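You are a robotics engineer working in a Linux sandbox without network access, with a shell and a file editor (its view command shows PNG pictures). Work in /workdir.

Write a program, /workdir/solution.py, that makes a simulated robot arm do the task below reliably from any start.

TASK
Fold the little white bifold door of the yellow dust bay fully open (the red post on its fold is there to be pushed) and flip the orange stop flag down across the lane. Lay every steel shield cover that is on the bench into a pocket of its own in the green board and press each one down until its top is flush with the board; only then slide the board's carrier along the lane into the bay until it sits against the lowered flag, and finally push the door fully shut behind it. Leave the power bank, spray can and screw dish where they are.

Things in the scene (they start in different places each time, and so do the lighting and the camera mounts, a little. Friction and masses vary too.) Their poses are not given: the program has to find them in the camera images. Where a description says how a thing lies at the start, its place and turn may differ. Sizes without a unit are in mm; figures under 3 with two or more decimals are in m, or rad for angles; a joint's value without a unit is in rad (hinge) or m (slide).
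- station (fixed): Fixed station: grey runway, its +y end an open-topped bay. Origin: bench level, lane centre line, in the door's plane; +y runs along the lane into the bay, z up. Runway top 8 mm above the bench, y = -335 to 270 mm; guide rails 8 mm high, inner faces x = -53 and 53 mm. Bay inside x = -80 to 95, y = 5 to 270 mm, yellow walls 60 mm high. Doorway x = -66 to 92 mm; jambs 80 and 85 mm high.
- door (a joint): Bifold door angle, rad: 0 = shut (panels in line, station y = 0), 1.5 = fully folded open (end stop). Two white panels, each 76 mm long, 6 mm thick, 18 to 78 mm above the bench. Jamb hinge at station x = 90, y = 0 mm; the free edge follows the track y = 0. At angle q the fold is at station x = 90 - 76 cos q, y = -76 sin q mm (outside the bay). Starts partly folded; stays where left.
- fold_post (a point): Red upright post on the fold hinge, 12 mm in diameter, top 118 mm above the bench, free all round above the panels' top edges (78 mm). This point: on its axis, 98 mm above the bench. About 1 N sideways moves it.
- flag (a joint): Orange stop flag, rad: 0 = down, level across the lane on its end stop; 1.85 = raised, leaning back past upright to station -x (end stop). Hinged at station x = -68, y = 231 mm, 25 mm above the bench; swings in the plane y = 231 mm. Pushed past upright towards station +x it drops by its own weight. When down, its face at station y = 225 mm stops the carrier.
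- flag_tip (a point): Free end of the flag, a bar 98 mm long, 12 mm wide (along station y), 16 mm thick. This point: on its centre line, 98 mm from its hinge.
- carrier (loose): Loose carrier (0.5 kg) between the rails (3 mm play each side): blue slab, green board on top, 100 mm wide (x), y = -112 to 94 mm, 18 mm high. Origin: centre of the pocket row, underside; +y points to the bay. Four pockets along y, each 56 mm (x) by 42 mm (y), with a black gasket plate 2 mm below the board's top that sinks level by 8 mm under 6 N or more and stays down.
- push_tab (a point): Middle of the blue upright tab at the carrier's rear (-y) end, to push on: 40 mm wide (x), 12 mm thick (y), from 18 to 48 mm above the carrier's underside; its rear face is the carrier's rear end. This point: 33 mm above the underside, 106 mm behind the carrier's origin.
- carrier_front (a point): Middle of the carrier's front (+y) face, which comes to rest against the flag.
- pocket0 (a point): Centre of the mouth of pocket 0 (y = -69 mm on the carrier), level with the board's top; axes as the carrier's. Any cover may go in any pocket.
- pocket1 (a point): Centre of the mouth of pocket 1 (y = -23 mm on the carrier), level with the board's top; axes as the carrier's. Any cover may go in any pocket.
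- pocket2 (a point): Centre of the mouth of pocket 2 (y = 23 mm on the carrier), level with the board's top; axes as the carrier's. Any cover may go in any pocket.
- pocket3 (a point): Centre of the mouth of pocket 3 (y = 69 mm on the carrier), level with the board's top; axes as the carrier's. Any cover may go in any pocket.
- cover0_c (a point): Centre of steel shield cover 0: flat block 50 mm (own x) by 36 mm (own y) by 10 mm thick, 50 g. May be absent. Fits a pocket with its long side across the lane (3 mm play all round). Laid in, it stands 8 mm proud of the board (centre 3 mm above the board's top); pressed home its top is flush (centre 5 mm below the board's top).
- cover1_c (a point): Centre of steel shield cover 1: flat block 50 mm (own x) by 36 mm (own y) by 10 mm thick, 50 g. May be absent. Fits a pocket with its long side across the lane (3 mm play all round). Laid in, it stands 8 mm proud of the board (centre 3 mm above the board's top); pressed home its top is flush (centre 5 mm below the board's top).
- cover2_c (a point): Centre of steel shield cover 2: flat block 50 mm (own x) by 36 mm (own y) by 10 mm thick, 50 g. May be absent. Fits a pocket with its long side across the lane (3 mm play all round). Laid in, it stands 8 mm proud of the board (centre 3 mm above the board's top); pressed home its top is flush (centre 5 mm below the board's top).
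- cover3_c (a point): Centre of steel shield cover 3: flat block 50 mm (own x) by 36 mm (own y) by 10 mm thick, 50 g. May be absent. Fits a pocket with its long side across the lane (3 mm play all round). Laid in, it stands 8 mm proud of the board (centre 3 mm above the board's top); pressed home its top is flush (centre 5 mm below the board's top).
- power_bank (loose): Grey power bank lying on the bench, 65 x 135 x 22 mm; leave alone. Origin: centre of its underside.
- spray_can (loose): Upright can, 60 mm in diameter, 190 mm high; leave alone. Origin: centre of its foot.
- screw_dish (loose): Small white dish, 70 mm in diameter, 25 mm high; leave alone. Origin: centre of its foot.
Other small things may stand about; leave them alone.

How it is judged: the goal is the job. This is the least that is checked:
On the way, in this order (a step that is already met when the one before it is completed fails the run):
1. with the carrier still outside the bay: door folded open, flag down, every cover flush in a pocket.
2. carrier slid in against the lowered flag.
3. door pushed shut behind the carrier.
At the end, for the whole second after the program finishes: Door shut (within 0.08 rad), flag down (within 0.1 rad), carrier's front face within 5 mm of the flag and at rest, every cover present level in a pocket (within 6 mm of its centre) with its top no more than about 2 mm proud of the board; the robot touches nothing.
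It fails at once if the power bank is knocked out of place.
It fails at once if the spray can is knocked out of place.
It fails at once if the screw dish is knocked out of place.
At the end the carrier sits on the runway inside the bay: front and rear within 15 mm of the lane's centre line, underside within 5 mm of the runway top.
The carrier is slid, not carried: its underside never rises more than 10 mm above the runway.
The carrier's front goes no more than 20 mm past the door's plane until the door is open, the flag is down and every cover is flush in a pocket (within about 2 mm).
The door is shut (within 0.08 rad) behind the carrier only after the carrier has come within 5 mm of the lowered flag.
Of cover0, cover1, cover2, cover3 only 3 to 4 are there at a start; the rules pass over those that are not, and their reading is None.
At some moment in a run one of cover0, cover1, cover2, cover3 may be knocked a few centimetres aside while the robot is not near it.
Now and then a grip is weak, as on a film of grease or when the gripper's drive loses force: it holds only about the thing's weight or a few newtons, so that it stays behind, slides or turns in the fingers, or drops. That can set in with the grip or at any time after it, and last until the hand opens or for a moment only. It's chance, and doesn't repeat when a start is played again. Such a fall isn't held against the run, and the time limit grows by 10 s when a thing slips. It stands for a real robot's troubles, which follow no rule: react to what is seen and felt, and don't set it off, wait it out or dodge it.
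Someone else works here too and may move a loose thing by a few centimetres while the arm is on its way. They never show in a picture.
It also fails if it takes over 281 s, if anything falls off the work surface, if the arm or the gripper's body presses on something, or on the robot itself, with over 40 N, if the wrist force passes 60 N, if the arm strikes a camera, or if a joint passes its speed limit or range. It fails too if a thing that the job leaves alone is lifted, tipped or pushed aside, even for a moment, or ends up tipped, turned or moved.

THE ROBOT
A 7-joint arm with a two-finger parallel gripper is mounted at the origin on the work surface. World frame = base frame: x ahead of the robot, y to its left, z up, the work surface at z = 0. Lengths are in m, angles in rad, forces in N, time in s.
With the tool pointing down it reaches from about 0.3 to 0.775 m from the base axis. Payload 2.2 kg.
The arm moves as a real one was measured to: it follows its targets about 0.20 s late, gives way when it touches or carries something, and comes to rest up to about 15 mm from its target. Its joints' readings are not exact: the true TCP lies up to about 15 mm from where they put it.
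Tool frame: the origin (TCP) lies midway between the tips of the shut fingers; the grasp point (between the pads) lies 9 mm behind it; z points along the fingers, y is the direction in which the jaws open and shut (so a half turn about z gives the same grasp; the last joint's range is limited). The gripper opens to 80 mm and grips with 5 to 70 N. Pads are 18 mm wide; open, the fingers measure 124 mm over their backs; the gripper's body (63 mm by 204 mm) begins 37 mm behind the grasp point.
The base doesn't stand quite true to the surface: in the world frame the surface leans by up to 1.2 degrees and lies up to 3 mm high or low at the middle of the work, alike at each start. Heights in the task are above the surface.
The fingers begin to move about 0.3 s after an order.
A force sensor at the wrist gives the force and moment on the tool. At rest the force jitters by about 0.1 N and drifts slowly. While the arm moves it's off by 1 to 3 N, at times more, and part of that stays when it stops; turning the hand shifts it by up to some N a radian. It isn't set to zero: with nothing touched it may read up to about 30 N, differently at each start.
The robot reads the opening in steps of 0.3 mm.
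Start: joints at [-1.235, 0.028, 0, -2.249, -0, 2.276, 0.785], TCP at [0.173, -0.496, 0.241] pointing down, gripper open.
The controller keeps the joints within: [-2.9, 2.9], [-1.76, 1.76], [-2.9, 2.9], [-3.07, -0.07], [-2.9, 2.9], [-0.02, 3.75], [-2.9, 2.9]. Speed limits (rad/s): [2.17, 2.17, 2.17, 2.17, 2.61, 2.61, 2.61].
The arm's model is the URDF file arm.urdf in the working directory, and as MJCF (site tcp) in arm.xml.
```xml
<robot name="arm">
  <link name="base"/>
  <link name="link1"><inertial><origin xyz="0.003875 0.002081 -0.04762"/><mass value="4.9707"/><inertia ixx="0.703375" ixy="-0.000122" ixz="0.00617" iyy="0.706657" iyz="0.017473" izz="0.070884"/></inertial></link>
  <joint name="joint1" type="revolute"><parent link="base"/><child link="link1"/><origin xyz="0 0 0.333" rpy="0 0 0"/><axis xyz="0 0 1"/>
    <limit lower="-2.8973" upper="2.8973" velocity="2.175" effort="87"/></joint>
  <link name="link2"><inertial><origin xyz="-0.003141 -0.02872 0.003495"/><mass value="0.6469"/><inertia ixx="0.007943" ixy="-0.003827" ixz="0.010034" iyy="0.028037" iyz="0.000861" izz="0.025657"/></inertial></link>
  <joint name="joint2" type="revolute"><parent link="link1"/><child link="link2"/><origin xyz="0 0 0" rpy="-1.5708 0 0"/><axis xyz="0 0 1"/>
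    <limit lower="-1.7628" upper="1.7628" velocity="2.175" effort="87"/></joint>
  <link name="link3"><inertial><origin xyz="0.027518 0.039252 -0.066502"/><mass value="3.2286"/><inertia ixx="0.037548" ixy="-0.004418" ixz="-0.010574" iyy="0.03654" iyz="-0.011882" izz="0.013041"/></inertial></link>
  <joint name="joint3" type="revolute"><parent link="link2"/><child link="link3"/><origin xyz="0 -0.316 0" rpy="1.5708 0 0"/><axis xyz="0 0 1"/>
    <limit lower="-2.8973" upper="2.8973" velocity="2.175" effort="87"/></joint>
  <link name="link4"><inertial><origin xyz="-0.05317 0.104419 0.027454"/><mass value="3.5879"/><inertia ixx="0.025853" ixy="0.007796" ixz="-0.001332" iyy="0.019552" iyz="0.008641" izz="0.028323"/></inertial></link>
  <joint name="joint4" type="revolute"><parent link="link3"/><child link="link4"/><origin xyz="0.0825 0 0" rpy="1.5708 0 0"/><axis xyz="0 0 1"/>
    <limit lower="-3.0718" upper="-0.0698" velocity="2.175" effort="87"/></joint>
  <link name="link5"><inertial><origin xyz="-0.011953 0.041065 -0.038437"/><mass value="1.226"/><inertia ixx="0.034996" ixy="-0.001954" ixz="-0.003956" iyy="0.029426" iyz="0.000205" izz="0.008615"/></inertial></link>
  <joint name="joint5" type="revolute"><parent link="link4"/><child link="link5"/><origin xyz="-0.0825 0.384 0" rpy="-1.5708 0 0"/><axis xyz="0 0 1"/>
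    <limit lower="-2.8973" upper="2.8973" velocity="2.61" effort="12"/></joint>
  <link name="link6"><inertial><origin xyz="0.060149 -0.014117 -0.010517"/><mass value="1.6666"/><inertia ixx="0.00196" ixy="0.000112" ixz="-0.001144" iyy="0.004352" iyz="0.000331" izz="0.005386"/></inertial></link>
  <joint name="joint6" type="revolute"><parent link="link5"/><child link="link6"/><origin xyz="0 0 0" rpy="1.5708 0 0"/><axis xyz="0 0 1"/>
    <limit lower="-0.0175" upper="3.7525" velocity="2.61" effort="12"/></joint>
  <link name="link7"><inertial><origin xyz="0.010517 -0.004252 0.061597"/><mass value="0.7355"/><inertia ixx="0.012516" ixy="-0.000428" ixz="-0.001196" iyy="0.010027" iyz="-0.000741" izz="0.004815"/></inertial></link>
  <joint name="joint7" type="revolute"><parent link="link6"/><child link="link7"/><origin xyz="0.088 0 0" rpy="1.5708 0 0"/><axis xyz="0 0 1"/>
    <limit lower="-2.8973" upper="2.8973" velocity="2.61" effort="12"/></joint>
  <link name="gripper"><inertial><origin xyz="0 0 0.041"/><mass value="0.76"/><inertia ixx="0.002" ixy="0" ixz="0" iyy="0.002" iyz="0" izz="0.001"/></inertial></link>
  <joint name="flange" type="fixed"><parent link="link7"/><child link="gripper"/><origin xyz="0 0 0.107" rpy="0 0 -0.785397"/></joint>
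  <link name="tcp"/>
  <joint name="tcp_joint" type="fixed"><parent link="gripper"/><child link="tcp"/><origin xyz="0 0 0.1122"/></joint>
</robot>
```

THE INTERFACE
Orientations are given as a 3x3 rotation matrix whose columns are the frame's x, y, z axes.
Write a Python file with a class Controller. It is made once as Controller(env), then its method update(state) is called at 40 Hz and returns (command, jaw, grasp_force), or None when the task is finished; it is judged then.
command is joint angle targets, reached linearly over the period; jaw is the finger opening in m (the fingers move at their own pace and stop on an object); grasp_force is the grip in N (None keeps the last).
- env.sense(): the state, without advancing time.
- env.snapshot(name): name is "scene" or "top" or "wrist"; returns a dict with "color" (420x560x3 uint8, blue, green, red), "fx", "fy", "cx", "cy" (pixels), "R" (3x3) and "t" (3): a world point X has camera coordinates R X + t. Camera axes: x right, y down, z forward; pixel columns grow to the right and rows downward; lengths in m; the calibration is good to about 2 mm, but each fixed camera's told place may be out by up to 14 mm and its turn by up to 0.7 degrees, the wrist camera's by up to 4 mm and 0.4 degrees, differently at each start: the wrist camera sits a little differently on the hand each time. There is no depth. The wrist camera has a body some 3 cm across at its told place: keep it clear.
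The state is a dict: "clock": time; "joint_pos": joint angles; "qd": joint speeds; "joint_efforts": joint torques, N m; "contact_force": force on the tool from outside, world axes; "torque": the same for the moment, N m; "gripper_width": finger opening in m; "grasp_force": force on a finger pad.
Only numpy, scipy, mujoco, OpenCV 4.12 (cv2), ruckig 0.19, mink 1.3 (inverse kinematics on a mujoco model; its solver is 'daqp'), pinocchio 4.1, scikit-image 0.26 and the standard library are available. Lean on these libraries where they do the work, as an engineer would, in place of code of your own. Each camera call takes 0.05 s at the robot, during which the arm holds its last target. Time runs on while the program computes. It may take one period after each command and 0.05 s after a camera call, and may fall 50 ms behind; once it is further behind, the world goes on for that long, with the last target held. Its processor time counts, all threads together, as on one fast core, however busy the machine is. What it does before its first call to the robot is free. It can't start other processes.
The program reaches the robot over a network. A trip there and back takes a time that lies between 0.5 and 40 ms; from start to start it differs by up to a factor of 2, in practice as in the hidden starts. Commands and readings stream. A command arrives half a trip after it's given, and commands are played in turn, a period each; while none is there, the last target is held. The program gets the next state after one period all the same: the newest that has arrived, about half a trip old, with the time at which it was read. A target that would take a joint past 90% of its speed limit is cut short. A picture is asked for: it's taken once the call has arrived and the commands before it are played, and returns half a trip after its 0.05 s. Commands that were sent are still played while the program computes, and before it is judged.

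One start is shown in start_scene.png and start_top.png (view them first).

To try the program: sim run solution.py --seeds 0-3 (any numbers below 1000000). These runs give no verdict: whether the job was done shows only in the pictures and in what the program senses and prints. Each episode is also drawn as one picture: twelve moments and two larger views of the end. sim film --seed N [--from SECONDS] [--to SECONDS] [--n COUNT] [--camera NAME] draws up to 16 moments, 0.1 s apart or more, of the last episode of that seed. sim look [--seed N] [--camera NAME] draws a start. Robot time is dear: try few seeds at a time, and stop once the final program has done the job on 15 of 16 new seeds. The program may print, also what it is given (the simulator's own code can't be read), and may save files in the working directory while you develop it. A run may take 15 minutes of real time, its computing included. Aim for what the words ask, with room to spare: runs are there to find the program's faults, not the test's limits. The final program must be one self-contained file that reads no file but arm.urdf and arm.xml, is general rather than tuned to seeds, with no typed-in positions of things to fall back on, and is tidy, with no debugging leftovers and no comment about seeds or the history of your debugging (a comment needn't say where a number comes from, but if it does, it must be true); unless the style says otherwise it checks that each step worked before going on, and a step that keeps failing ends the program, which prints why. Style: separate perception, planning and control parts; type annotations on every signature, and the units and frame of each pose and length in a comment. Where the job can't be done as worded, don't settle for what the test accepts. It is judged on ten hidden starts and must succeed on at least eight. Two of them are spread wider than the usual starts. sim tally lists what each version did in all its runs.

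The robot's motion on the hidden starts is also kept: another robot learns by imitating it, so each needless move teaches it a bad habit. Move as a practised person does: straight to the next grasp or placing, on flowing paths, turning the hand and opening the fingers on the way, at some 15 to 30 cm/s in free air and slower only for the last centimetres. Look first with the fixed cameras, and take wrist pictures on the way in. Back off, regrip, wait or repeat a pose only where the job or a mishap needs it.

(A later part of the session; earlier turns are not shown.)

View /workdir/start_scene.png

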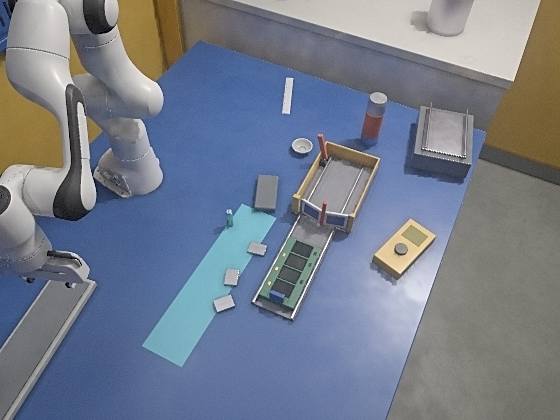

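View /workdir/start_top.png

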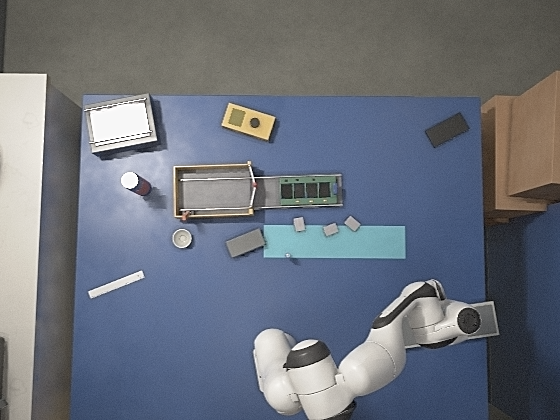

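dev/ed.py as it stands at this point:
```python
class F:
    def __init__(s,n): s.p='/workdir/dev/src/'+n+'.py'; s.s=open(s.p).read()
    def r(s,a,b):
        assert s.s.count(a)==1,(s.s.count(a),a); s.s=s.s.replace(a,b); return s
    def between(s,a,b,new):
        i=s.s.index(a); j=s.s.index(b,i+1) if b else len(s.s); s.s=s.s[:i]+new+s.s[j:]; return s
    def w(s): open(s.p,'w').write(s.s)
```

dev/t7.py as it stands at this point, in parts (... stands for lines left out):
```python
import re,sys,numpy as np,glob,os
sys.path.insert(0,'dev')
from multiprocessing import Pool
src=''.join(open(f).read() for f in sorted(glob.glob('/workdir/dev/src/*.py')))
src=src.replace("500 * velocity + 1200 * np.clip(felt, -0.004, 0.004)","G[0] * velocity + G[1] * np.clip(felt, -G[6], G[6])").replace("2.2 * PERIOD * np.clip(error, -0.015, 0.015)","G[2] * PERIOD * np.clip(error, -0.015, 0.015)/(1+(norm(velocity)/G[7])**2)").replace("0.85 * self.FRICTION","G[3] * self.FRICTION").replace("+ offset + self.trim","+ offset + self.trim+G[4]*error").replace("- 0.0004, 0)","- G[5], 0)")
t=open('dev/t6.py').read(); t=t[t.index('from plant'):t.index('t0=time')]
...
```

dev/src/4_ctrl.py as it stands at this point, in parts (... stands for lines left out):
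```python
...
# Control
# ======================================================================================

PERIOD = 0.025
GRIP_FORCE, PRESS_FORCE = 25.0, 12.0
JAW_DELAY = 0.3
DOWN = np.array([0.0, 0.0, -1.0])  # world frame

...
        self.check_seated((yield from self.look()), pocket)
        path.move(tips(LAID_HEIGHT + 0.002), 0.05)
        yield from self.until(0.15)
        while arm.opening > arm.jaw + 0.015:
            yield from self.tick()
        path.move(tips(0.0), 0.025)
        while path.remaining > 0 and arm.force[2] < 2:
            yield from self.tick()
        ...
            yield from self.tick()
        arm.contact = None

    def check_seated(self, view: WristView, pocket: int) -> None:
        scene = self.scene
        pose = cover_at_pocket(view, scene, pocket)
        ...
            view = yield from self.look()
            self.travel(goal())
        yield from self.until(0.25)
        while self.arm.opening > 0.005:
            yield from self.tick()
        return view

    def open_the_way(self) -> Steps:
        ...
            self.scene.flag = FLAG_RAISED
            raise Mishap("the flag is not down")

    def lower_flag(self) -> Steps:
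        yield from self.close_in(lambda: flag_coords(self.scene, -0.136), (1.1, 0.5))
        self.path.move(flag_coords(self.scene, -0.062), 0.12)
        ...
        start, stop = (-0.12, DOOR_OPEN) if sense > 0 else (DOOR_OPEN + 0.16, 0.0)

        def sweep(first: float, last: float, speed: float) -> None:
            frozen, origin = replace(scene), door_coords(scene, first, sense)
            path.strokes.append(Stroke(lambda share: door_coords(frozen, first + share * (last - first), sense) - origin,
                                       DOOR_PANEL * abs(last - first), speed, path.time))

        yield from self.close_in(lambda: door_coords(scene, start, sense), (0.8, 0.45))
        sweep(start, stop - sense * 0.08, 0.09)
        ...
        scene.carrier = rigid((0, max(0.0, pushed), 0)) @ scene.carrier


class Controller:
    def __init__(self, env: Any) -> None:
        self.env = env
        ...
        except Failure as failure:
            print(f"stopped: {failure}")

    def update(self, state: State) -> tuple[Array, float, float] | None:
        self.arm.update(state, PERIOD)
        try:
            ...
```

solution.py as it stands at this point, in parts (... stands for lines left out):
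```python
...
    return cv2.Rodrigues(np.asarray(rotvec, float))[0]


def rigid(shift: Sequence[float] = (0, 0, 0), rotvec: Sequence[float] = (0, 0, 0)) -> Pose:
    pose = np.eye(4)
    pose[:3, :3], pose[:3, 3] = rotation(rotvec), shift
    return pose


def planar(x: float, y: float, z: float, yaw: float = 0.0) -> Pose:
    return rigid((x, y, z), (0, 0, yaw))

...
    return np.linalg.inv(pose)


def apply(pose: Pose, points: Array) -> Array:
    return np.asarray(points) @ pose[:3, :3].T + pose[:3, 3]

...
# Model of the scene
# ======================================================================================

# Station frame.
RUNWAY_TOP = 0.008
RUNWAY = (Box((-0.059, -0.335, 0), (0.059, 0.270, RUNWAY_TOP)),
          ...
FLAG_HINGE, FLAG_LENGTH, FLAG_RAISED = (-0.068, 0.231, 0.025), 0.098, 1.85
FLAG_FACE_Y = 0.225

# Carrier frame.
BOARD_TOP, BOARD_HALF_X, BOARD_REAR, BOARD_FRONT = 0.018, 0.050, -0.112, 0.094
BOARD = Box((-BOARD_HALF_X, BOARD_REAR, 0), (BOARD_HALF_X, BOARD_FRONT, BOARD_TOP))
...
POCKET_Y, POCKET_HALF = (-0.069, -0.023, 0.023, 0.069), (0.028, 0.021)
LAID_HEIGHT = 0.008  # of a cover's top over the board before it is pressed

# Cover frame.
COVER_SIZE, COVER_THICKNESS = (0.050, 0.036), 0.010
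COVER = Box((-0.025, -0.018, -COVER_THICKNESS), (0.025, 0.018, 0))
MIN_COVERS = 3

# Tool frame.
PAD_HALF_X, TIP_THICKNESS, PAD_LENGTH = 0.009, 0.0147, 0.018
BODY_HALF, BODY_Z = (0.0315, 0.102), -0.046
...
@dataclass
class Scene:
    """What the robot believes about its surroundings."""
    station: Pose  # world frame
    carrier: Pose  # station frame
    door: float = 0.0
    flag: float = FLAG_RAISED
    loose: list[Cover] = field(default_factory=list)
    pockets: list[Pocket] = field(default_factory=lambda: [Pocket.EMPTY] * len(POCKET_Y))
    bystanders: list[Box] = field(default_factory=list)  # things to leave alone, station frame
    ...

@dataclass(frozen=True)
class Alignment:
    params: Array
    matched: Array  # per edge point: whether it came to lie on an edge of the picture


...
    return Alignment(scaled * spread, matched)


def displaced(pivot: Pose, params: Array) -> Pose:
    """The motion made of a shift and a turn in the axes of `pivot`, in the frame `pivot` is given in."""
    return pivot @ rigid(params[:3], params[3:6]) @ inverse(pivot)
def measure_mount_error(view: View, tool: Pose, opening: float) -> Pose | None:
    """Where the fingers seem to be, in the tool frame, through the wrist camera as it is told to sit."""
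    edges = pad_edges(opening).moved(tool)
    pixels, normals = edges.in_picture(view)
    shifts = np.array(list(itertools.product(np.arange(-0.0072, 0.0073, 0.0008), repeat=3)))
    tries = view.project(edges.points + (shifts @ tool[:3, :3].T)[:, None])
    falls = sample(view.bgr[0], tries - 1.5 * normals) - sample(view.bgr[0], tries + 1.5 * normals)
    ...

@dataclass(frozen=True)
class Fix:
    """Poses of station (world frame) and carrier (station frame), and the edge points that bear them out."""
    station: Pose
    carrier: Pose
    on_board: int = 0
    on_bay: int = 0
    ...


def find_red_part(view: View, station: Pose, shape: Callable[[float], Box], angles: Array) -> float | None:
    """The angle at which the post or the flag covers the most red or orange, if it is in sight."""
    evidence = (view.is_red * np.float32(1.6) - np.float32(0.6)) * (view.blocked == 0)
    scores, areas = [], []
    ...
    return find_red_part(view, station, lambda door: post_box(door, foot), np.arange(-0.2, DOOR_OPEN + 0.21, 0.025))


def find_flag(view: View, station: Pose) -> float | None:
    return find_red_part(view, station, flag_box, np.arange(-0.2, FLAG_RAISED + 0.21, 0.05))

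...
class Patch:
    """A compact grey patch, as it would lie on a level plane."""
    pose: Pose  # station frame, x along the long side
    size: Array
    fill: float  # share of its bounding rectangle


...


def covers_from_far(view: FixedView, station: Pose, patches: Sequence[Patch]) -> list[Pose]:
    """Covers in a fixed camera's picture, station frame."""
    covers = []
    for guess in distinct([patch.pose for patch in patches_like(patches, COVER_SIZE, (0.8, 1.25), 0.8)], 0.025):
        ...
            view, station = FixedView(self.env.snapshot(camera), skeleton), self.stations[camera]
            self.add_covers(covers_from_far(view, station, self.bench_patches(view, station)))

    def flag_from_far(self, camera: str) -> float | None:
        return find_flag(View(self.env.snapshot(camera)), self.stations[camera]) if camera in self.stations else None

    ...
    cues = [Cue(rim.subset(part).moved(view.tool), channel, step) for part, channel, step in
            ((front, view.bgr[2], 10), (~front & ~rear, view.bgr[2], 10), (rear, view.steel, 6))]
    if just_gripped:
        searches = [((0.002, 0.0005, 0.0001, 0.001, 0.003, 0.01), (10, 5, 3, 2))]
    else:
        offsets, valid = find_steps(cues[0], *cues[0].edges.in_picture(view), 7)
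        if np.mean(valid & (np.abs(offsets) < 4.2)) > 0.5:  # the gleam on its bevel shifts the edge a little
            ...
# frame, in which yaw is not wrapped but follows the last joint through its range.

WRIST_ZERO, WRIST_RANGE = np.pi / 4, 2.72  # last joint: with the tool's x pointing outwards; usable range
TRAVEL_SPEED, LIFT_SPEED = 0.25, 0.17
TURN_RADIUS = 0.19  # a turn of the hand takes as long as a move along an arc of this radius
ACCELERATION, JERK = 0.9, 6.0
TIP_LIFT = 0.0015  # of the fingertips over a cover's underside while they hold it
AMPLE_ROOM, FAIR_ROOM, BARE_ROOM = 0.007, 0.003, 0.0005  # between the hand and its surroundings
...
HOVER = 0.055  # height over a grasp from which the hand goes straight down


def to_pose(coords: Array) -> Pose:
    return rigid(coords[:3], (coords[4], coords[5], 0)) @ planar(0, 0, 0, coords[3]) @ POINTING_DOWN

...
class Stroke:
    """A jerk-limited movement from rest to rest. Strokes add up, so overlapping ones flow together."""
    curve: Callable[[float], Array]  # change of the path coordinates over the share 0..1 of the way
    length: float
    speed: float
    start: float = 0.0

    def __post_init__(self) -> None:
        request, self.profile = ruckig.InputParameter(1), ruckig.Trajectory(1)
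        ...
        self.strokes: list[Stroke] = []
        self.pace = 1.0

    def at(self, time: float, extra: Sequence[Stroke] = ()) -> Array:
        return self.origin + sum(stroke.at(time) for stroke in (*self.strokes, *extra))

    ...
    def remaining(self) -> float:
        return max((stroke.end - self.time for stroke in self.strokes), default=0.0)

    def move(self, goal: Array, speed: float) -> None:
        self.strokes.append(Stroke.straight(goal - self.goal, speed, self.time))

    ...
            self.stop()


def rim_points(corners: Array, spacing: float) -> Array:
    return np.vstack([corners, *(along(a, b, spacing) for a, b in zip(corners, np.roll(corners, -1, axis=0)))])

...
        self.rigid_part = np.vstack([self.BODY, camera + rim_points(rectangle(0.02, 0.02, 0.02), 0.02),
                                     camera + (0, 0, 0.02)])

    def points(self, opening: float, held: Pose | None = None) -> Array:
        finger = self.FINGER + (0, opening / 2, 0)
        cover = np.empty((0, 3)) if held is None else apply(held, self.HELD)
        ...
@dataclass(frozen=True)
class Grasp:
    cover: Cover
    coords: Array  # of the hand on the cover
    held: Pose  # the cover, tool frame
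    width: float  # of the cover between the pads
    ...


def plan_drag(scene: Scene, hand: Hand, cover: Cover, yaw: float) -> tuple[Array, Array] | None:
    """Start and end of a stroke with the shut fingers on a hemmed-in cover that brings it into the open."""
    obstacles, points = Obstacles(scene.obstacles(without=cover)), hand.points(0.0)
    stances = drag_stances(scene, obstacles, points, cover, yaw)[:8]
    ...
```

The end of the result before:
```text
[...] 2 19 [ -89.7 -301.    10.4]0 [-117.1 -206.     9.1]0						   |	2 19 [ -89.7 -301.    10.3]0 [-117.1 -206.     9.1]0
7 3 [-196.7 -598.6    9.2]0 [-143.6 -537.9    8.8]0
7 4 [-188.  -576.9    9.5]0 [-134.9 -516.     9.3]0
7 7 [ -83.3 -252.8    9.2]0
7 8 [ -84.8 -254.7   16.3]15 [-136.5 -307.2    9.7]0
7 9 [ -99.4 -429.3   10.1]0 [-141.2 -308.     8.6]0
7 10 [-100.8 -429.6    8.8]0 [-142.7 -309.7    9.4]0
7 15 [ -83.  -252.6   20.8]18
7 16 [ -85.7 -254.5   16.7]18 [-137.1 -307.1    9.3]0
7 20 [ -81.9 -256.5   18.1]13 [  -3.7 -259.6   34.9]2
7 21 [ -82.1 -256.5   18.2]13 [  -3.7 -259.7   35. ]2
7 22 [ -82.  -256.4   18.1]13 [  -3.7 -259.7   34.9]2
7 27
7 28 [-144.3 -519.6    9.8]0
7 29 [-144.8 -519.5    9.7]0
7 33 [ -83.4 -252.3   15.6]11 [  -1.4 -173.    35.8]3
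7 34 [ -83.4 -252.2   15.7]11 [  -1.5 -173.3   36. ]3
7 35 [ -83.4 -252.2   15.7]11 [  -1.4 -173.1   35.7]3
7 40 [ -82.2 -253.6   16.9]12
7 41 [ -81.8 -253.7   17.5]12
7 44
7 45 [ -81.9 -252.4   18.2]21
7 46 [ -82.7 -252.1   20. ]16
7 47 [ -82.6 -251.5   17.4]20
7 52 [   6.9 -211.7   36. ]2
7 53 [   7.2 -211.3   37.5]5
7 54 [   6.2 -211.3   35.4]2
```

```bash
cd /workdir && cat > dev/e16.py <<'E'
from ed import F
F('2_perc').r('''        searches = [((0.002, 0.0005, 0.0001, 0.001, 0.003, 0.01), (10, 5, 3, 2))]
''','''        searches = [((0.002, 0.0005, 0.0001, 0.001, 0.003 + 0.2 * tilt_of(gripped), 0.01), (10, 5, 3, 2))]
''').w()
E
PYTHONPATH=dev python dev/e16.py; cat > dev/lint.py <<'E'
import ast,re,glob
s=''.join(open(f).read() for f in sorted(glob.glob('/workdir/dev/src/*.py'))); t=ast.parse(s)
for n in ast.walk(t):
    if isinstance(n,ast.FunctionDef):
        if n.returns is None or any(a.annotation is None and a.arg!='self' for a in n.args.args): print('annot',n.name)
        for a in n.args.args:
            if a.arg!='self' and not any(isinstance(m,ast.Name) and m.id==a.arg for m in ast.walk(n)): print('unused arg',n.name,a.arg)
        st={m.id for m in ast.walk(n) if isinstance(m,ast.Name) and isinstance(m.ctx,ast.Store)}; ld={m.id for m in ast.walk(n) if isinstance(m,ast.Name) and isinstance(m.ctx,ast.Load)}
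        if st-ld-{'_'}: print('unused local',n.name,st-ld)
names={n.name for n in ast.walk(t) if isinstance(n,(ast.FunctionDef,ast.ClassDef))}|{m.id for m in ast.walk(t) if isinstance(m,ast.Name) and m.id.isupper()}|{(a.asname or a.name) for n in ast.walk(t) if isinstance(n,(ast.Import,ast.ImportFrom)) for a in n.names}|{m.attr for m in ast.walk(t) if isinstance(m,ast.Attribute) and isinstance(m.ctx,ast.Store)}
print('once',[n for n in names if len(re.findall(r'\b'+re.escape(n)+r'\b',s))<2])
for i,l in enumerate(s.split('\n')):
    if len(l)>120: print(i+1,len(l),l.strip())
print('nodoc',[n.name for n in ast.walk(t) if isinstance(n,(ast.FunctionDef,ast.ClassDef)) and not ast.get_docstring(n)])
print(s.count('\n'))
E
python dev/lint.py; cat dev/src/4_ctrl.py | sed -n 125,330p
```

```text
unused local measure_mount_error {'pixels'}
once ['max_jerk', 'max_velocity', 'target_position', 'Controller', '__post_init__', 'max_acceleration', 'annotations']
902 121 shift = board_shift(view, scene.station @ scene.carrier, self.clutter(view, start), (24 if first else 8, 28))
1068 124 return self.curve(self.profile.at_time(min(max(time - self.start, 0.0), self.profile.duration))[0][0] / self.length)
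1152 121 beside = np.maximum(np.abs(cos * x + sin * y - centre_x) - half_x, np.abs(cos * y - sin * x - centre_y) - half_y)
1265 123 placing = reachable(coords) and plan_placing(scene, hand, obstacles, inverse(level) @ cover.pose, width, coords[3])
1910 121 path.strokes.append(Stroke(lambda share: door_coords(frozen, first + share * (last - first), sense) - origin,
nodoc ['rotation', 'rigid', 'planar', 'inverse', 'apply', 'yaw_of', 'wrap', 'norm', 'Pocket', 'Alignment', 'find_flag', 'to_pose', 'raised', 'rim_points', 'Grasp', 'Placing', 'Controller', 'moved', 'corners', 'covers_accounted', '__init__', 'bgr', 'green', 'blue', 'yellow', 'line', 'join', 'moved', 'subset', 'move', 'unlikeness', 'flag_from_far', '__post_init__', 'straight', 'end', 'at', '__init__', 'at', 'now', 'goal', 'remaining', 'move', 'advance', 'points', '__init__', 'clearance', 'is_clear', 'arc', 'passes', '__init__', 'read', '__init__', 'run', 'persist', 'wait', 'travel', 'look', 'fit_covers', 'check_seated', 'lower_flag', '__init__', 'work', 'update', 'refine', 'target', 'tips', 'sweep', 'rear']
1997
        lead, self.pause = self.pause / 2, 0.0
        return np.clip(joints + lead * velocity + offset + 0.6 * error + self.trim, *self.model.jnt_range.T)


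class Job:
    """The steps of the task. Each checks its own outcome and raises Mishap if it is to be tried again."""

    TRIES = 3
    COVER_MISHAPS = 12

    def __init__(self, env: Any, arm: Arm) -> None:
        self.arm, self.path = arm, arm.path
        self.eyes = Eyes(env, arm.tool, arm.skeleton(), arm.opening)
        self.scene = self.eyes.scene
        self.hand = Hand(self.eyes.mount[:3, 3])
        self.total = MIN_COVERS  # covers known to exist
        self.held: Pose | None = None  # the cover in the hand, tool frame
        self.gripped: Pose | None = None  # the same, as first measured
        self.held_width = 0.0
        self.door_opened = False
        self.loads = deque([0.0], maxlen=3)  # the latest wrist forces; single readings spike at a touch

    def run(self) -> Steps:
        for _ in range(self.TRIES):
            yield from self.fit_covers()
            yield from self.persist(self.open_the_way)
            if not self.scene.loose:
                break
        else:
            raise Failure("covers keep turning up loose")
        yield from self.persist(self.slide_carrier)
        yield from self.persist(lambda: self.swing_door(-1))

    def persist(self, step: Callable[[], Steps]) -> Steps:
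        for _ in range(self.TRIES):
            try:
                return (yield from step())
            except Mishap as mishap:
                reason = str(mishap)
                print(f"trying again: {reason}")
                yield from self.back_off()
        raise Failure(reason)

    # ---- Moving, feeling and looking ----

    def tick(self) -> Steps:
        """Let one period pass, watching for blows and for the loss of a held cover."""
        yield
        self.loads.append(norm(self.arm.force))
        if min(self.loads) > (9 if self.arm.contact is None else 28):
            raise Mishap("the hand ran into something")
        if self.held is not None and self.arm.opening < self.held_width - 0.006:
            raise Mishap("the cover slipped out of the fingers")

    def wait(self, duration: float) -> Steps:
        for _ in range(round(duration / PERIOD)):
            yield from self.tick()

    def until(self, remaining: float = 0.0) -> Steps:
        """Go on until the path is within `remaining` seconds of its end."""
        while self.path.remaining > remaining:
            yield from self.tick()

    def travel(self, goal: Array, without: Cover | None = None) -> None:
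        points = self.hand.points(max(self.arm.jaw, self.arm.opening), self.held)
        self.path.strokes += plan_route(self.path, goal, self.scene, Obstacles(self.scene.obstacles(without)), points)

    def feel(self, direction: Array, force: float) -> Generator[None, None, bool]:
        """Follow the slow end of the path until something resists along `direction` (world frame)."""
        self.arm.contact, readings = direction, deque([0.0], maxlen=2)
        before = -self.arm.force @ direction
        while self.path.remaining > 0:
            yield from self.tick()
            readings.append(-self.arm.force @ direction - max(before, 0.0))
            if min(readings) > force:
                self.path.stop()
                return True
        return False

    def look(self) -> Generator[None, None, WristView]:
        self.arm.pause = 0.06
        yield from self.tick()
        return self.eyes.look(self.arm.opening, self.held)

    def height(self) -> float:
        """Of the fingertips over the bench."""
        return float(apply(inverse(self.scene.station), self.arm.tool[:3, 3])[2])

    def halt(self) -> Steps:
        """Come to rest, and give way to any force."""
        arm, path = self.arm, self.path
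        path.braking, arm.push = bool(path.strokes), np.zeros(3)
        if norm(arm.force) > 6:
            path.stop()
            path.move(np.r_[arm.tool[:3, 3] + 0.002 * arm.force / norm(arm.force), path.goal[3:]], 0.1)
        while path.remaining > 0:
            yield

    def back_off(self) -> Steps:
        """Come to rest and rise clear."""
        yield from self.halt()
        self.path.move(raised(self.path.goal, max(0.01, 0.085 - self.height())), LIFT_SPEED)
        while self.path.remaining > 0:
            yield
        self.arm.contact, self.arm.force_zero = None, np.array(self.arm.state["contact_force"])

    # ---- Covers ----

    def fit_covers(self) -> Steps:
        scene, mishaps, upset = self.scene, 0, False
        while True:
            try:
                if upset:
                    upset = False
                    yield from self.recover()
                elif Pocket.LAID in scene.pockets:
                    yield from self.press(scene.pockets.index(Pocket.LAID))
                elif scene.loose:
                    yield from self.transfer()
                elif scene.covers_accounted() < self.total:
                    yield from self.search()
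                else:
                    return
            except Mishap as mishap:
                mishaps, upset = mishaps + 1, True
                if mishaps > self.COVER_MISHAPS:
                    raise Failure(f"too many mishaps with the covers, the last: {mishap}") from mishap
                print(f"trying again: {mishap}")

    def transfer(self) -> Steps:
        """Bring the handiest loose cover into a pocket."""
        if Pocket.EMPTY not in self.scene.pockets:
            raise Failure("a cover is left over with no pocket free")
        here, grasps = self.path.goal, []
        for cover in sorted(self.scene.loose, key=lambda c: norm((self.scene.station @ c.pose)[:2, 3] - here[:2])):
            grasp = plan_grasp(self.scene, self.hand, cover, here[3], FAIR_ROOM)
            yield from self.tick()
            if grasp is not None:
                grasps.append(grasp)
                if grasp.cost < HANDY_GRASP:
                    break
        if not grasps:
            return (yield from self.drag_free())
        grasp = yield from self.approach(min(grasps, key=lambda grasp: grasp.cost))
        yield from self.take(grasp)
        yield from self.lay_in()

    def approach(self, grasp: Grasp) -> Generator[None, None, Grasp]:
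        """Go over a cover, correcting the grasp from wrist pictures on the way."""
        cover, self.arm.jaw = grasp.cover, grasp.opening
        self.travel(raised(grasp.coords, HOVER))
        for remaining in (0.9, 0.4, 0.15, 0.1, 0.0):
            yield from self.until(remaining)
            self.eyes.update_covers((yield from self.look()), cover)
            if cover.seen != self.eyes.pictures:
                if remaining < 0.12:
                    break
                continue
            yield from self.tick()
            grasp = plan_grasp(self.scene, self.hand, cover, self.path.goal[3], BARE_ROOM, committed=True)
            if grasp is None:
                raise Mishap("no room for the hand round the cover")
            goal, self.arm.jaw = raised(grasp.coords, HOVER), grasp.opening
            change = (goal - self.path.goal) * (1, 1, 0.3, 0.04, 0.04, 0.04)
            self.travel(goal)
            if remaining < 0.5 and norm(change) < 0.007:
                return grasp
        if cover.seen < self.eyes.pictures:
            self.forget(cover)
        raise Mishap("the cover is not where it was")

    def forget(self, cover: Cover) -> None:
        """Give up a cover's place; one that only a fixed camera has shown may not have been a cover."""
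        self.scene.loose.remove(cover)
        if cover.seen < 0:
            self.total = max(MIN_COVERS, self.total - 1)

    def take(self, grasp: Grasp) -> Steps:
        """Go down until the fingertips feel what the cover lies on, and grip it just above that."""
        arm, path = self.arm, self.path
        yield from self.until(0.3)
        while abs(arm.opening - grasp.opening) > 0.004:
            yield from self.tick()
        path.move(raised(grasp.coords, 0.004), 0.13)
        yield from self.until(0.15)
        path.move(raised(grasp.coords, -0.012 if grasp.level else -0.003), 0.016)
        yield from self.wait(0.2)
        touched = yield from self.feel(DOWN, 2.5)
        ground = arm.tool[2, 3] - (grasp.coords[2] - TIP_LIFT)
        if ground > 0.0065:
            raise Mishap("a finger came down on something")
        arm.jaw = 0.0
        path.move(raised(grasp.coords, ground if touched else 0.0), 0.05)
        yield from self.wait(JAW_DELAY)
        for _ in range(40):
            yield from self.tick()
            if arm.opening < grasp.width + 0.002 and (arm.state["grasp_force"] > 0.5 * GRIP_FORCE
                                                      or arm.opening < grasp.width - 0.003):
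                break
        arm.contact = None
        if abs(arm.opening - grasp.width) > 0.003:
            raise Mishap("the fingers did not close on the cover")
        lying = rigid((0, 0, ground if touched and grasp.level else 0.0)) @ to_pose(grasp.coords) @ grasp.held
        self.held, self.gripped, self.held_width = squared_up(inverse(arm.tool) @ lying), None, grasp.width
        self.total = max(self.total, self.scene.covers_accounted())
        self.scene.loose.remove(grasp.cover)
```

```bash
cd /workdir && cat > dev/e17.py <<'E'
from ed import F
def doc(f,sig,text,ind=4): f.r(sig+'\n',sig+'\n'+' '*ind+'"""'+text+'"""\n')
f=F('1_head')
doc(f,'def rigid(shift: Sequence[float] = (0, 0, 0), rotvec: Sequence[float] = (0, 0, 0)) -> Pose:','The pose with a shift (m) and a rotation vector (rad), both in the parent frame.')
doc(f,'def planar(x: float, y: float, z: float, yaw: float = 0.0) -> Pose:','The level pose at a place (m), turned by `yaw` (rad) about the parent frame\'s z.')
doc(f,'def apply(pose: Pose, points: Array) -> Array:','Points from a thing\'s own frame into the frame that its pose is given in.')
f.r('''    door: float = 0.0
    flag: float = FLAG_RAISED
''','''    door: float = 0.0  # rad, 0 = shut
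    flag: float = FLAG_RAISED  # rad, 0 = down
''').r("# Station frame.","# Station frame (m, rad).").r("# Carrier frame.","# Carrier frame (m).").r("# Cover frame.","# Cover frame (m).").r("# Tool frame.","# Tool frame (m).")
f.w()
f=F('2_perc')
f.r("    pixels, normals = edges.in_picture(view)\n    shifts","    normals = edges.in_picture(view)[1]\n    shifts")
f.r('''            shift = board_shift(view, scene.station @ scene.carrier, self.clutter(view, start), (24 if first else 8, 28))
''','''            reach = (24 if first else 8, 28)
            shift = board_shift(view, scene.station @ scene.carrier, self.clutter(view, start), reach)
''')
doc(f,'def find_flag(view: View, station: Pose) -> float | None:','The flag\'s angle; `station` is in the world frame.')
doc(f,'    def flag_from_far(self, camera: str) -> float | None:','The flag\'s angle in a new picture from a fixed camera, if it shows.',8)
f.r('''    params: Array
    matched''','''    params: Array  # as the caller's `move` takes them
    matched''').r('''    size: Array
    fill''','''    size: Array  # long side first, m
    fill''').r('''    station: Pose
    carrier: Pose
    on_board: int = 0''','''    station: Pose  # world frame
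    carrier: Pose  # station frame
    on_board: int = 0''').r("Poses of station (world frame) and carrier (station frame), and the edge","Poses of station and carrier, and the counts of edge")
f.r('''    """The angle at which the post or the flag covers the most red or orange, if it is in sight."""''','''    """The angle at which a part of the `station` (world frame) covers the most red or orange, if it is in sight."""''')
f.r('''    """Covers in a fixed camera's picture, station frame."""''','''    """Covers (station frame) in a fixed camera's picture; `station` is in the world frame as that camera has it."""''')
f.w()
f=F('3_plan')
doc(f,'def to_pose(coords: Array) -> Pose:','The tool pose (world frame) at path coordinates.')
doc(f,'def rim_points(corners: Array, spacing: float) -> Array:','The corners of an outline, and points about `spacing` apart between them.')
doc(f,'    def move(self, goal: Array, speed: float) -> None:','Add a straight stroke to `goal` (path coordinates) at up to `speed` (m/s), starting now.',8)
doc(f,'    def at(self, time: float, extra: Sequence[Stroke] = ()) -> Array:','Path coordinates at a time, with `extra` strokes added.',8)
doc(f,'    def points(self, opening: float, held: Pose | None = None) -> Array:','With the jaws at `opening` and a `held` cover (tool frame).',8)
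f.r('''        return self.curve(self.profile.at_time(min(max(time - self.start, 0.0), self.profile.duration))[0][0] / self.length)
''','''        covered = self.profile.at_time(min(max(time - self.start, 0.0), self.profile.duration))[0][0]
        return self.curve(covered / self.length)
''').r('''        beside = np.maximum(np.abs(cos * x + sin * y - centre_x) - half_x, np.abs(cos * y - sin * x - centre_y) - half_y)
''','''        beside = np.maximum(np.abs(cos * x + sin * y - centre_x) - half_x,
                            np.abs(cos * y - sin * x - centre_y) - half_y)
''').r('''        placing = reachable(coords) and plan_placing(scene, hand, obstacles, inverse(level) @ cover.pose, width, coords[3])
        if not placing:
''','''        placing = plan_placing(scene, hand, obstacles, inverse(level) @ cover.pose, width, coords[3])
        if placing is None or not reachable(coords):
''').r("    coords: Array  # of the hand on the cover","    coords: Array  # path coordinates of the hand on the cover"
).r('''    length: float
    speed: float
    start: float = 0.0
''','''    length: float  # m
    speed: float  # m/s
    start: float = 0.0  # s
''').r("TRAVEL_SPEED, LIFT_SPEED = 0.25, 0.17","TRAVEL_SPEED, LIFT_SPEED = 0.25, 0.17  # m/s").r("ACCELERATION, JERK = 0.9, 6.0","ACCELERATION, JERK = 0.9, 6.0  # m/s^2, m/s^3"
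).r('''    """Start and end of a stroke with the shut fingers on a hemmed-in cover that brings it into the open."""''','''    """Start and end (path coordinates) of a stroke with the fingertips that brings a hemmed-in cover into the open."""''')
f.w()
f=F('4_ctrl')
doc(f,'    def run(self) -> Steps:','Covers, flag, door, carrier, door.',8)
doc(f,'    def persist(self, step: Callable[[], Steps]) -> Steps:','Carry out a step, backing off and trying it again after a mishap.',8)
doc(f,'    def travel(self, goal: Array, without: Cover | None = None) -> None:','Set off for `goal` (path coordinates), keeping clear of everything but the cover `without`.',8)
doc(f,'    def look(self) -> Generator[None, None, WristView]:','Take a wrist picture without stopping.',8)
doc(f,'    def fit_covers(self) -> Steps:','Work until every cover that is known to exist is flush in a pocket.',8)
doc(f,'    def check_seated(self, view: WristView, pocket: int) -> None:','Raise a mishap if a wrist picture shows the cover beside its pocket, or no cover there.',8)
doc(f,'    def lower_flag(self) -> Steps:','Brush the flag past upright with the shut fingers.',8)
doc(f,'class Controller:','Runs the job one period at a time.')
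f.r('''    """Runs the job one period at a time."""
''','''    """Runs the job one period at a time."""

''')
doc(f,'    def update(self, state: State) -> tuple[Array, float, float] | None:','Joint targets (rad), finger opening (m) and grip (N); None when the job is over.',8)
f.r('''    def travel(self''','''    def until_jaws(self, ready: Callable[[float], bool]) -> Steps:
        """Go on until the fingers' opening is as wanted."""
        for _ in range(round(2.0 / PERIOD)):
            if ready(self.arm.opening):
                return
            yield from self.tick()
        raise Mishap("the fingers are blocked")

    def travel(self''').r('''        while abs(arm.opening - grasp.opening) > 0.004:
            yield from self.tick()
''','''        yield from self.until_jaws(lambda opening: abs(opening - grasp.opening) < 0.004)
''').between('''        yield from self.wait(JAW_DELAY)
        for _ in range(40):''','''        lying = ''','''        yield from self.until_jaws(lambda opening: opening < grasp.width + 0.002)
        yield from self.tick()
        arm.contact = None
        if arm.opening < grasp.width - 0.003:
            raise Mishap("the fingers did not close on the cover")
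''').r('''        for _ in range(40):
            yield from self.tick()
            if arm.opening > self.held_width + 0.002:
                break
''','''        yield from self.until_jaws(lambda opening: opening > self.held_width + 0.002)
''').r('''        while arm.opening > arm.jaw + 0.015:
            yield from self.tick()
''','''        yield from self.until_jaws(lambda opening: opening < arm.jaw + 0.015)
''').r('''        while self.arm.opening > 0.005:
            yield from self.tick()
''','''        yield from self.until_jaws(lambda opening: opening < 0.005)
''').r('''            frozen, origin = replace(scene), door_coords(scene, first, sense)
            path.strokes.append(Stroke(lambda share: door_coords(frozen, first + share * (last - first), sense) - origin,
                                       DOOR_PANEL * abs(last - first), speed, path.time))
''','''            frozen, origin, turn = replace(scene), door_coords(scene, first, sense), last - first
            path.strokes.append(Stroke(lambda share: door_coords(frozen, first + share * turn, sense) - origin,
                                       DOOR_PANEL * abs(turn), speed, path.time))
''').r("PERIOD = 0.025\nGRIP_FORCE, PRESS_FORCE = 25.0, 12.0\nJAW_DELAY = 0.3","PERIOD, JAW_DELAY = 0.025, 0.3  # s\nGRIP_FORCE, PRESS_FORCE = 25.0, 12.0  # N"
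).r("        self.held_width = 0.0\n","        self.held_width = 0.0  # between the pads\n")
f.w()
E
PYTHONPATH=dev python dev/e17.py; python dev/lint.py | grep -v nodoc; sed -n '/def check_grip/,$p' dev/src/4_ctrl.py
```

```text
once ['__post_init__', 'target_position', 'max_velocity', 'max_jerk', 'annotations', 'max_acceleration', 'Controller']
2017
    def check_grip(self, view: WristView) -> None:
        """Measure how the held cover sits between the pads, unless something hides its front edge."""
        to_station, outline = inverse(self.scene.station), COVER.moved(self.held).corners()[1::2]
        front = apply(to_station @ view.tool, outline[np.argsort(outline[:, 0])[2:]])
        sight = np.vstack([along(apply(to_station, view.eye()), corner, 0.004) for corner in front])
        if Obstacles(self.scene.obstacles()).clearance(sight) < 0.002:
            return
        first = self.gripped is None
        held = cover_in_hand(view, self.held if first else self.gripped, just_gripped=first)
        if held is not None:
            self.held, self.gripped = held, held if first else self.gripped

    def lay_in(self) -> Steps:
        """Carry the held cover to a pocket, line it up from wrist pictures and let go of it."""
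        arm, path, scene = self.arm, self.path, self.scene
        placing = plan_placing(scene, self.hand, Obstacles(scene.obstacles()), self.held, self.held_width, path.goal[3],
                               carrying=True)
        if placing is None:
            raise Mishap("no pocket can be reached with this grip")
        hover = 0.018

        def target() -> Array:
            return lay_in_coords(scene, placing.pocket, placing.turn, self.held)

        self.travel(raised(target(), hover))
        self.check_grip((yield from self.look()))
        for remaining in (0.7, 0.25, 0.1, 0.0, 0.0):
            yield from self.until(remaining)
            view = yield from self.look()
            self.check_grip(view)
            if not view.on_board:
                continue
            change = (raised(target(), hover) - path.goal) * (1, 1, 0.3, 0.03, 0.03, 0.03)
            self.travel(raised(target(), hover))
            if remaining < 0.5 and norm(change) < 0.004:
                break
        if not view.on_board:
            raise Mishap("the board cannot be made out")
        path.move(raised(target(), 0.005), 0.04)
        yield from self.until(0.16)
        for _ in range(40):
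            if norm(arm.tool[:2, 3] - target()[:2]) < 0.001:
                break
            yield from self.tick()
        path.move(target(), 0.025)
        if (yield from self.feel(DOWN, 4.0)):
            path.move(np.r_[path.goal[:2], arm.tool[2, 3], path.goal[3:]], 0.05)
        self.held, arm.jaw = None, self.held_width + 0.008
        scene.pockets[placing.pocket] = Pocket.LAID
        yield from self.until_jaws(lambda opening: opening > self.held_width + 0.002)
        arm.contact = None

    def press(self, pocket: int) -> Steps:
        """See that a laid cover sits in its pocket, and press it flush with the fingertips."""
        arm, path, scene = self.arm, self.path, self.scene
        just_laid = norm(arm.tool[:3, 3] - (scene.station @ scene.pocket(pocket))[:3, 3]) < 0.02
        quarters = round((path.goal[3] - yaw_of(scene.station)) / (np.pi / 2)) if just_laid else -1

        def tips(height: float) -> Array:
            return hand_at(scene, scene.pocket(pocket, height)[:3, 3], quarters * np.pi / 2)

        arm.jaw = 0.014 if quarters % 2 else 0.002
        if just_laid:
            path.move(raised(path.goal, 0.016), 0.1)
        else:
            self.travel(tips(0.02))
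        yield from self.until(0.1)
        self.check_seated((yield from self.look()), pocket)
        path.move(tips(LAID_HEIGHT + 0.002), 0.05)
        yield from self.until(0.15)
        yield from self.until_jaws(lambda opening: opening < arm.jaw + 0.015)
        path.move(tips(0.0), 0.025)
        while path.remaining > 0 and arm.force[2] < 2:
            yield from self.tick()
        arm.contact, firm = DOWN, 0
        for _ in range(120):
            arm.push[2] = np.clip(arm.push[2] - PERIOD * np.clip(3 * (PRESS_FORCE - arm.force[2]), -20, 20), -25, 0)
            yield from self.tick()
            proud = float(apply(inverse(scene.station @ scene.pocket(pocket)), arm.tool[:3, 3])[2])
            firm = firm + 1 if arm.force[2] > 0.8 * PRESS_FORCE and path.remaining == 0 else 0
            if firm >= 4 or proud < -0.005:
                break
        path.move(raised(path.goal, 0.012), 0.1)
        for _ in range(4):
            arm.push *= 0.4
            yield from self.tick()
        arm.push[:] = 0
        yield from self.until(0.2)
        if proud < -0.005:
            scene.pockets[pocket] = Pocket.EMPTY
            raise Mishap("the pocket is empty")
        if proud > 0.004:
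            scene.pockets[pocket] = Pocket.EMPTY
            scene.loose.append(Cover(scene.pocket(pocket, proud), self.eyes.pictures, astray=True))
            raise Mishap("the cover does not go down")
        scene.pockets[pocket] = Pocket.FLUSH
        while arm.force[2] > 3 and path.remaining > 0:
            yield from self.tick()
        arm.contact = None

    def check_seated(self, view: WristView, pocket: int) -> None:
        """Raise a mishap if a wrist picture shows the cover beside its pocket, or no cover there."""
        scene = self.scene
        pose = cover_at_pocket(view, scene, pocket)
        if pose is None and not pocket_is_filled(view, scene, pocket, LAID_HEIGHT):
            scene.pockets[pocket] = Pocket.EMPTY
            raise Mishap("the cover is not in its pocket")
        if pose is not None and scene.pocket_holding(pose, 0.0039) != pocket:
            scene.pockets[pocket] = Pocket.EMPTY
            scene.loose.append(Cover(pose, self.eyes.pictures, astray=True))
            raise Mishap("the cover missed its pocket")

    def drag_free(self) -> Steps:
        """Draw a cover that the hand has no room round into the open, with the fingertips on its top."""
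        for cover in self.scene.loose:
            drag = plan_drag(self.scene, self.hand, cover, self.path.goal[3])
            if drag is not None:
                break
        else:
            raise Failure("the hand has no room to reach the remaining covers")
        self.arm.jaw = 0.0
        self.travel(raised(drag[0], HOVER))
        yield from self.until(0.1)
        self.eyes.update_covers((yield from self.look()), cover)
        if cover.seen != self.eyes.pictures:
            self.forget(cover)
            raise Mishap("the cover is not where it was")
        drag = plan_drag(self.scene, self.hand, cover, self.path.goal[3])
        if drag is None:
            raise Mishap("no room for the hand over the cover")
        self.travel(raised(drag[0], 0.008), without=cover)
        yield from self.until(0.15)
        self.path.move(raised(drag[0], -0.015), 0.025)
        yield from self.wait(0.15)
        if not (yield from self.feel(DOWN, 3.0)):
            raise Mishap("the fingers missed the cover")
        self.path.move(self.path.goal + drag[1] - drag[0], 0.06)
        yield from self.until()
        yield from self.wait(0.15)
        self.path.move(raised(self.path.goal, 0.02), LIFT_SPEED)
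        yield from self.until(0.2)
        self.arm.contact = None
        cover.pose = inverse(self.scene.station) @ rigid(drag[1][:3] - drag[0][:3]) @ self.scene.station @ cover.pose

    def recover(self) -> Steps:
        """After a mishap with a cover: empty the hand, rise and look at what lies below."""
        arm, scene = self.arm, self.scene
        lost_at = arm.tool[:3, 3].copy()
        holding, self.held = self.held is not None and arm.opening > self.held_width - 0.006, None
        yield from self.halt()
        if holding:
            self.path.move(raised(self.path.goal, -self.height()), 0.03)
            yield from self.feel(DOWN, 4.0)
        if arm.jaw == 0 and arm.opening > 0.02:
            arm.jaw = min(arm.opening + 0.008, MAX_OPENING)
            for _ in range(round(JAW_DELAY / PERIOD) + 2):
                yield
        arm.jaw = max(arm.jaw, 0.066)
        yield from self.back_off()
        for _ in range(2):
            view = yield from self.look()
            self.eyes.update_covers(view)
            for cover in list(scene.loose):
                pocket = scene.pocket_holding(cover.pose, 0.0028)
                if pocket is not None and scene.pockets[pocket] is Pocket.EMPTY and not cover.astray:
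                    scene.loose.remove(cover)
                    scene.pockets[pocket] = Pocket.LAID
            if scene.covers_accounted() >= self.total:
                return
            self.travel(np.r_[lost_at[:2], scene.station[2, 3] + 0.17, self.path.goal[3:]])
            yield from self.until()

    def search(self) -> Steps:
        """Look for a missing cover with the fixed cameras, with the arm out of their way."""
        self.travel(raised(flag_coords(self.scene, -0.135), 0.08))
        yield from self.until()
        for camera in Eyes.FIXED:
            self.eyes.survey(camera, self.arm.skeleton())
        if not self.scene.loose:
            raise Failure(f"only {self.scene.covers_accounted()} of {self.total} covers can be found")

    # ---- Flag, door and carrier ----

    def close_in(self, goal: Callable[[], Array], remaining: Sequence[float]) -> Generator[None, None, WristView]:
        """Travel to a goal on the station with the fingers shut, locating it anew on the way."""
        self.arm.jaw = 0.0
        self.travel(goal())
        for time in remaining:
            yield from self.until(time)
            view = yield from self.look()
            self.travel(goal())
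        yield from self.until(0.25)
        yield from self.until_jaws(lambda opening: opening < 0.005)
        return view

    def open_the_way(self) -> Steps:
        """Lower the flag and open the door, and see that no cover has been overlooked."""
        if self.scene.flag > 0.2:
            yield from self.lower_flag()
            for camera in Eyes.FIXED:
                self.eyes.survey(camera, self.arm.skeleton())
                yield from self.tick()
            if self.scene.loose:
                return
        if not self.door_opened:
            yield from self.swing_door(1)
            self.door_opened = True
        flag = self.eyes.flag_from_far("top")
        if flag is None:
            flag = self.eyes.flag_from_far("scene")
        if flag is None or flag > FLAG_RAISED / 2:  # it does not stay between upright and down
            self.scene.flag = FLAG_RAISED
            raise Mishap("the flag is not down")

    def lower_flag(self) -> Steps:
        """Brush the flag past upright with the shut fingers."""
        yield from self.close_in(lambda: flag_coords(self.scene, -0.136), (1.1, 0.5))
        self.path.move(flag_coords(self.scene, -0.062), 0.12)
        yield from self.until(0.1)
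        self.scene.flag = 0.0

    def swing_door(self, sense: int) -> Steps:
        """Push the post along its arc until the door is felt to meet its stop; `sense` is 1 to open, -1 to shut."""
        scene, path = self.scene, self.path
        start, stop = (-0.12, DOOR_OPEN) if sense > 0 else (DOOR_OPEN + 0.16, 0.0)

        def sweep(first: float, last: float, speed: float) -> None:
            frozen, origin, turn = replace(scene), door_coords(scene, first, sense), last - first
            path.strokes.append(Stroke(lambda share: door_coords(frozen, first + share * turn, sense) - origin,
                                       DOOR_PANEL * abs(turn), speed, path.time))

        yield from self.close_in(lambda: door_coords(scene, start, sense), (0.8, 0.45))
        sweep(start, stop - sense * 0.08, 0.09)
        yield from self.until(0.15)
        sweep(stop - sense * 0.08, stop + sense * 0.2, 0.025)
        yield from self.wait(0.1)
        heading = scene.station[:3, :3] @ (sense * np.array([np.sin(stop), -np.cos(stop), 0]))
        stopped = yield from self.feel(heading, 3.0)
        touched_at, scene.door = self.arm.tool[:3, 3].copy(), stop
        path.move(path.goal - np.r_[0.014 * heading, 0, 0, 0], 0.1)
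        yield from self.until(0.2)
        self.arm.contact = None
        if sense < 0:
            path.move(raised(path.goal, 0.085), LIFT_SPEED)
            yield from self.until()
        view = yield from self.look()
        door = find_door(view, scene.station, PANEL_FOOT) if sense < 0 and view.on_bay > 30 else None
        if door is None:
            door = stop - sense * (door_coords(scene, stop, sense)[:3] - touched_at) @ heading / DOOR_PANEL
        scene.door = float(np.clip(door, 0, DOOR_OPEN))
        if not stopped or abs(scene.door - stop) > (0.1 if sense > 0 else 0.07):
            raise Mishap("the door did not reach its stop")

    def slide_carrier(self) -> Steps:
        """Push the carrier along the lane until it is felt to meet the flag."""
        scene, path, arm = self.scene, self.path, self.arm
        home = FLAG_FACE_Y - (BOARD_FRONT - BOARD_REAR)  # of the carrier's rear end, station y

        def rear() -> float:
            return float(apply(scene.carrier, (0, BOARD_REAR, 0))[1])

        view = yield from self.close_in(lambda: tab_coords(scene, rear() - 0.012), (1.0, 0.4))
        if view.on_board < 20:
            raise Mishap("the carrier is not where it was")
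        lane, start = scene.station[:3, 1], rear()
        path.move(tab_coords(scene, start + 0.004), 0.04)
        yield from self.wait(0.1)
        arm.contact = lane
        yield from self.until(0.15)
        path.move(tab_coords(scene, max(start + 0.004, home - 0.008)), 0.15)
        while path.remaining > 0.15:
            yield from self.tick()
            self.follow_carrier()
            if -arm.force @ lane > 18:
                raise Mishap("the carrier sticks on its way")
        path.move(tab_coords(scene, home + 0.04), 0.03)
        yield from self.wait(0.2)
        stopped = yield from self.feel(lane, 5.0)
        self.follow_carrier()
        path.move(np.r_[arm.tool[:3, 3] - 0.006 * lane, path.goal[3:]], 0.1)
        yield from self.until(0.15)
        yield from self.look()
        arm.contact = None
        if not stopped or scene.carrier_gap() > 0.005:
            raise Mishap("the carrier is not against the flag")

    def follow_carrier(self) -> None:
        """Move the carrier on in the scene as far as the fingers have pushed it."""
        scene = self.scene
        pushed = apply(inverse(scene.station @ scene.carrier), self.arm.tool[:3, 3])[1] + TIP_THICKNESS - BOARD_REAR
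        scene.carrier = rigid((0, max(0.0, pushed), 0)) @ scene.carrier


class Controller:
    """Runs the job one period at a time."""

    def __init__(self, env: Any) -> None:
        self.env = env
        self.arm = Arm(env.sense())
        self.steps = self.work()

    def work(self) -> Steps:
        try:
            job = Job(self.env, self.arm)
            yield
            yield from job.run()
            print("done: covers flush, carrier against the flag, door shut")
        except Failure as failure:
            print(f"stopped: {failure}")

    def update(self, state: State) -> tuple[Array, float, float] | None:
        """Joint targets (rad), finger opening (m) and grip (N); None when the job is over."""
        self.arm.update(state, PERIOD)
        try:
            next(self.steps)
        except StopIteration:
            return None
        self.arm.update(self.env.sense(), 0.0)
        return self.arm.command(), self.arm.jaw, GRIP_FORCE
```

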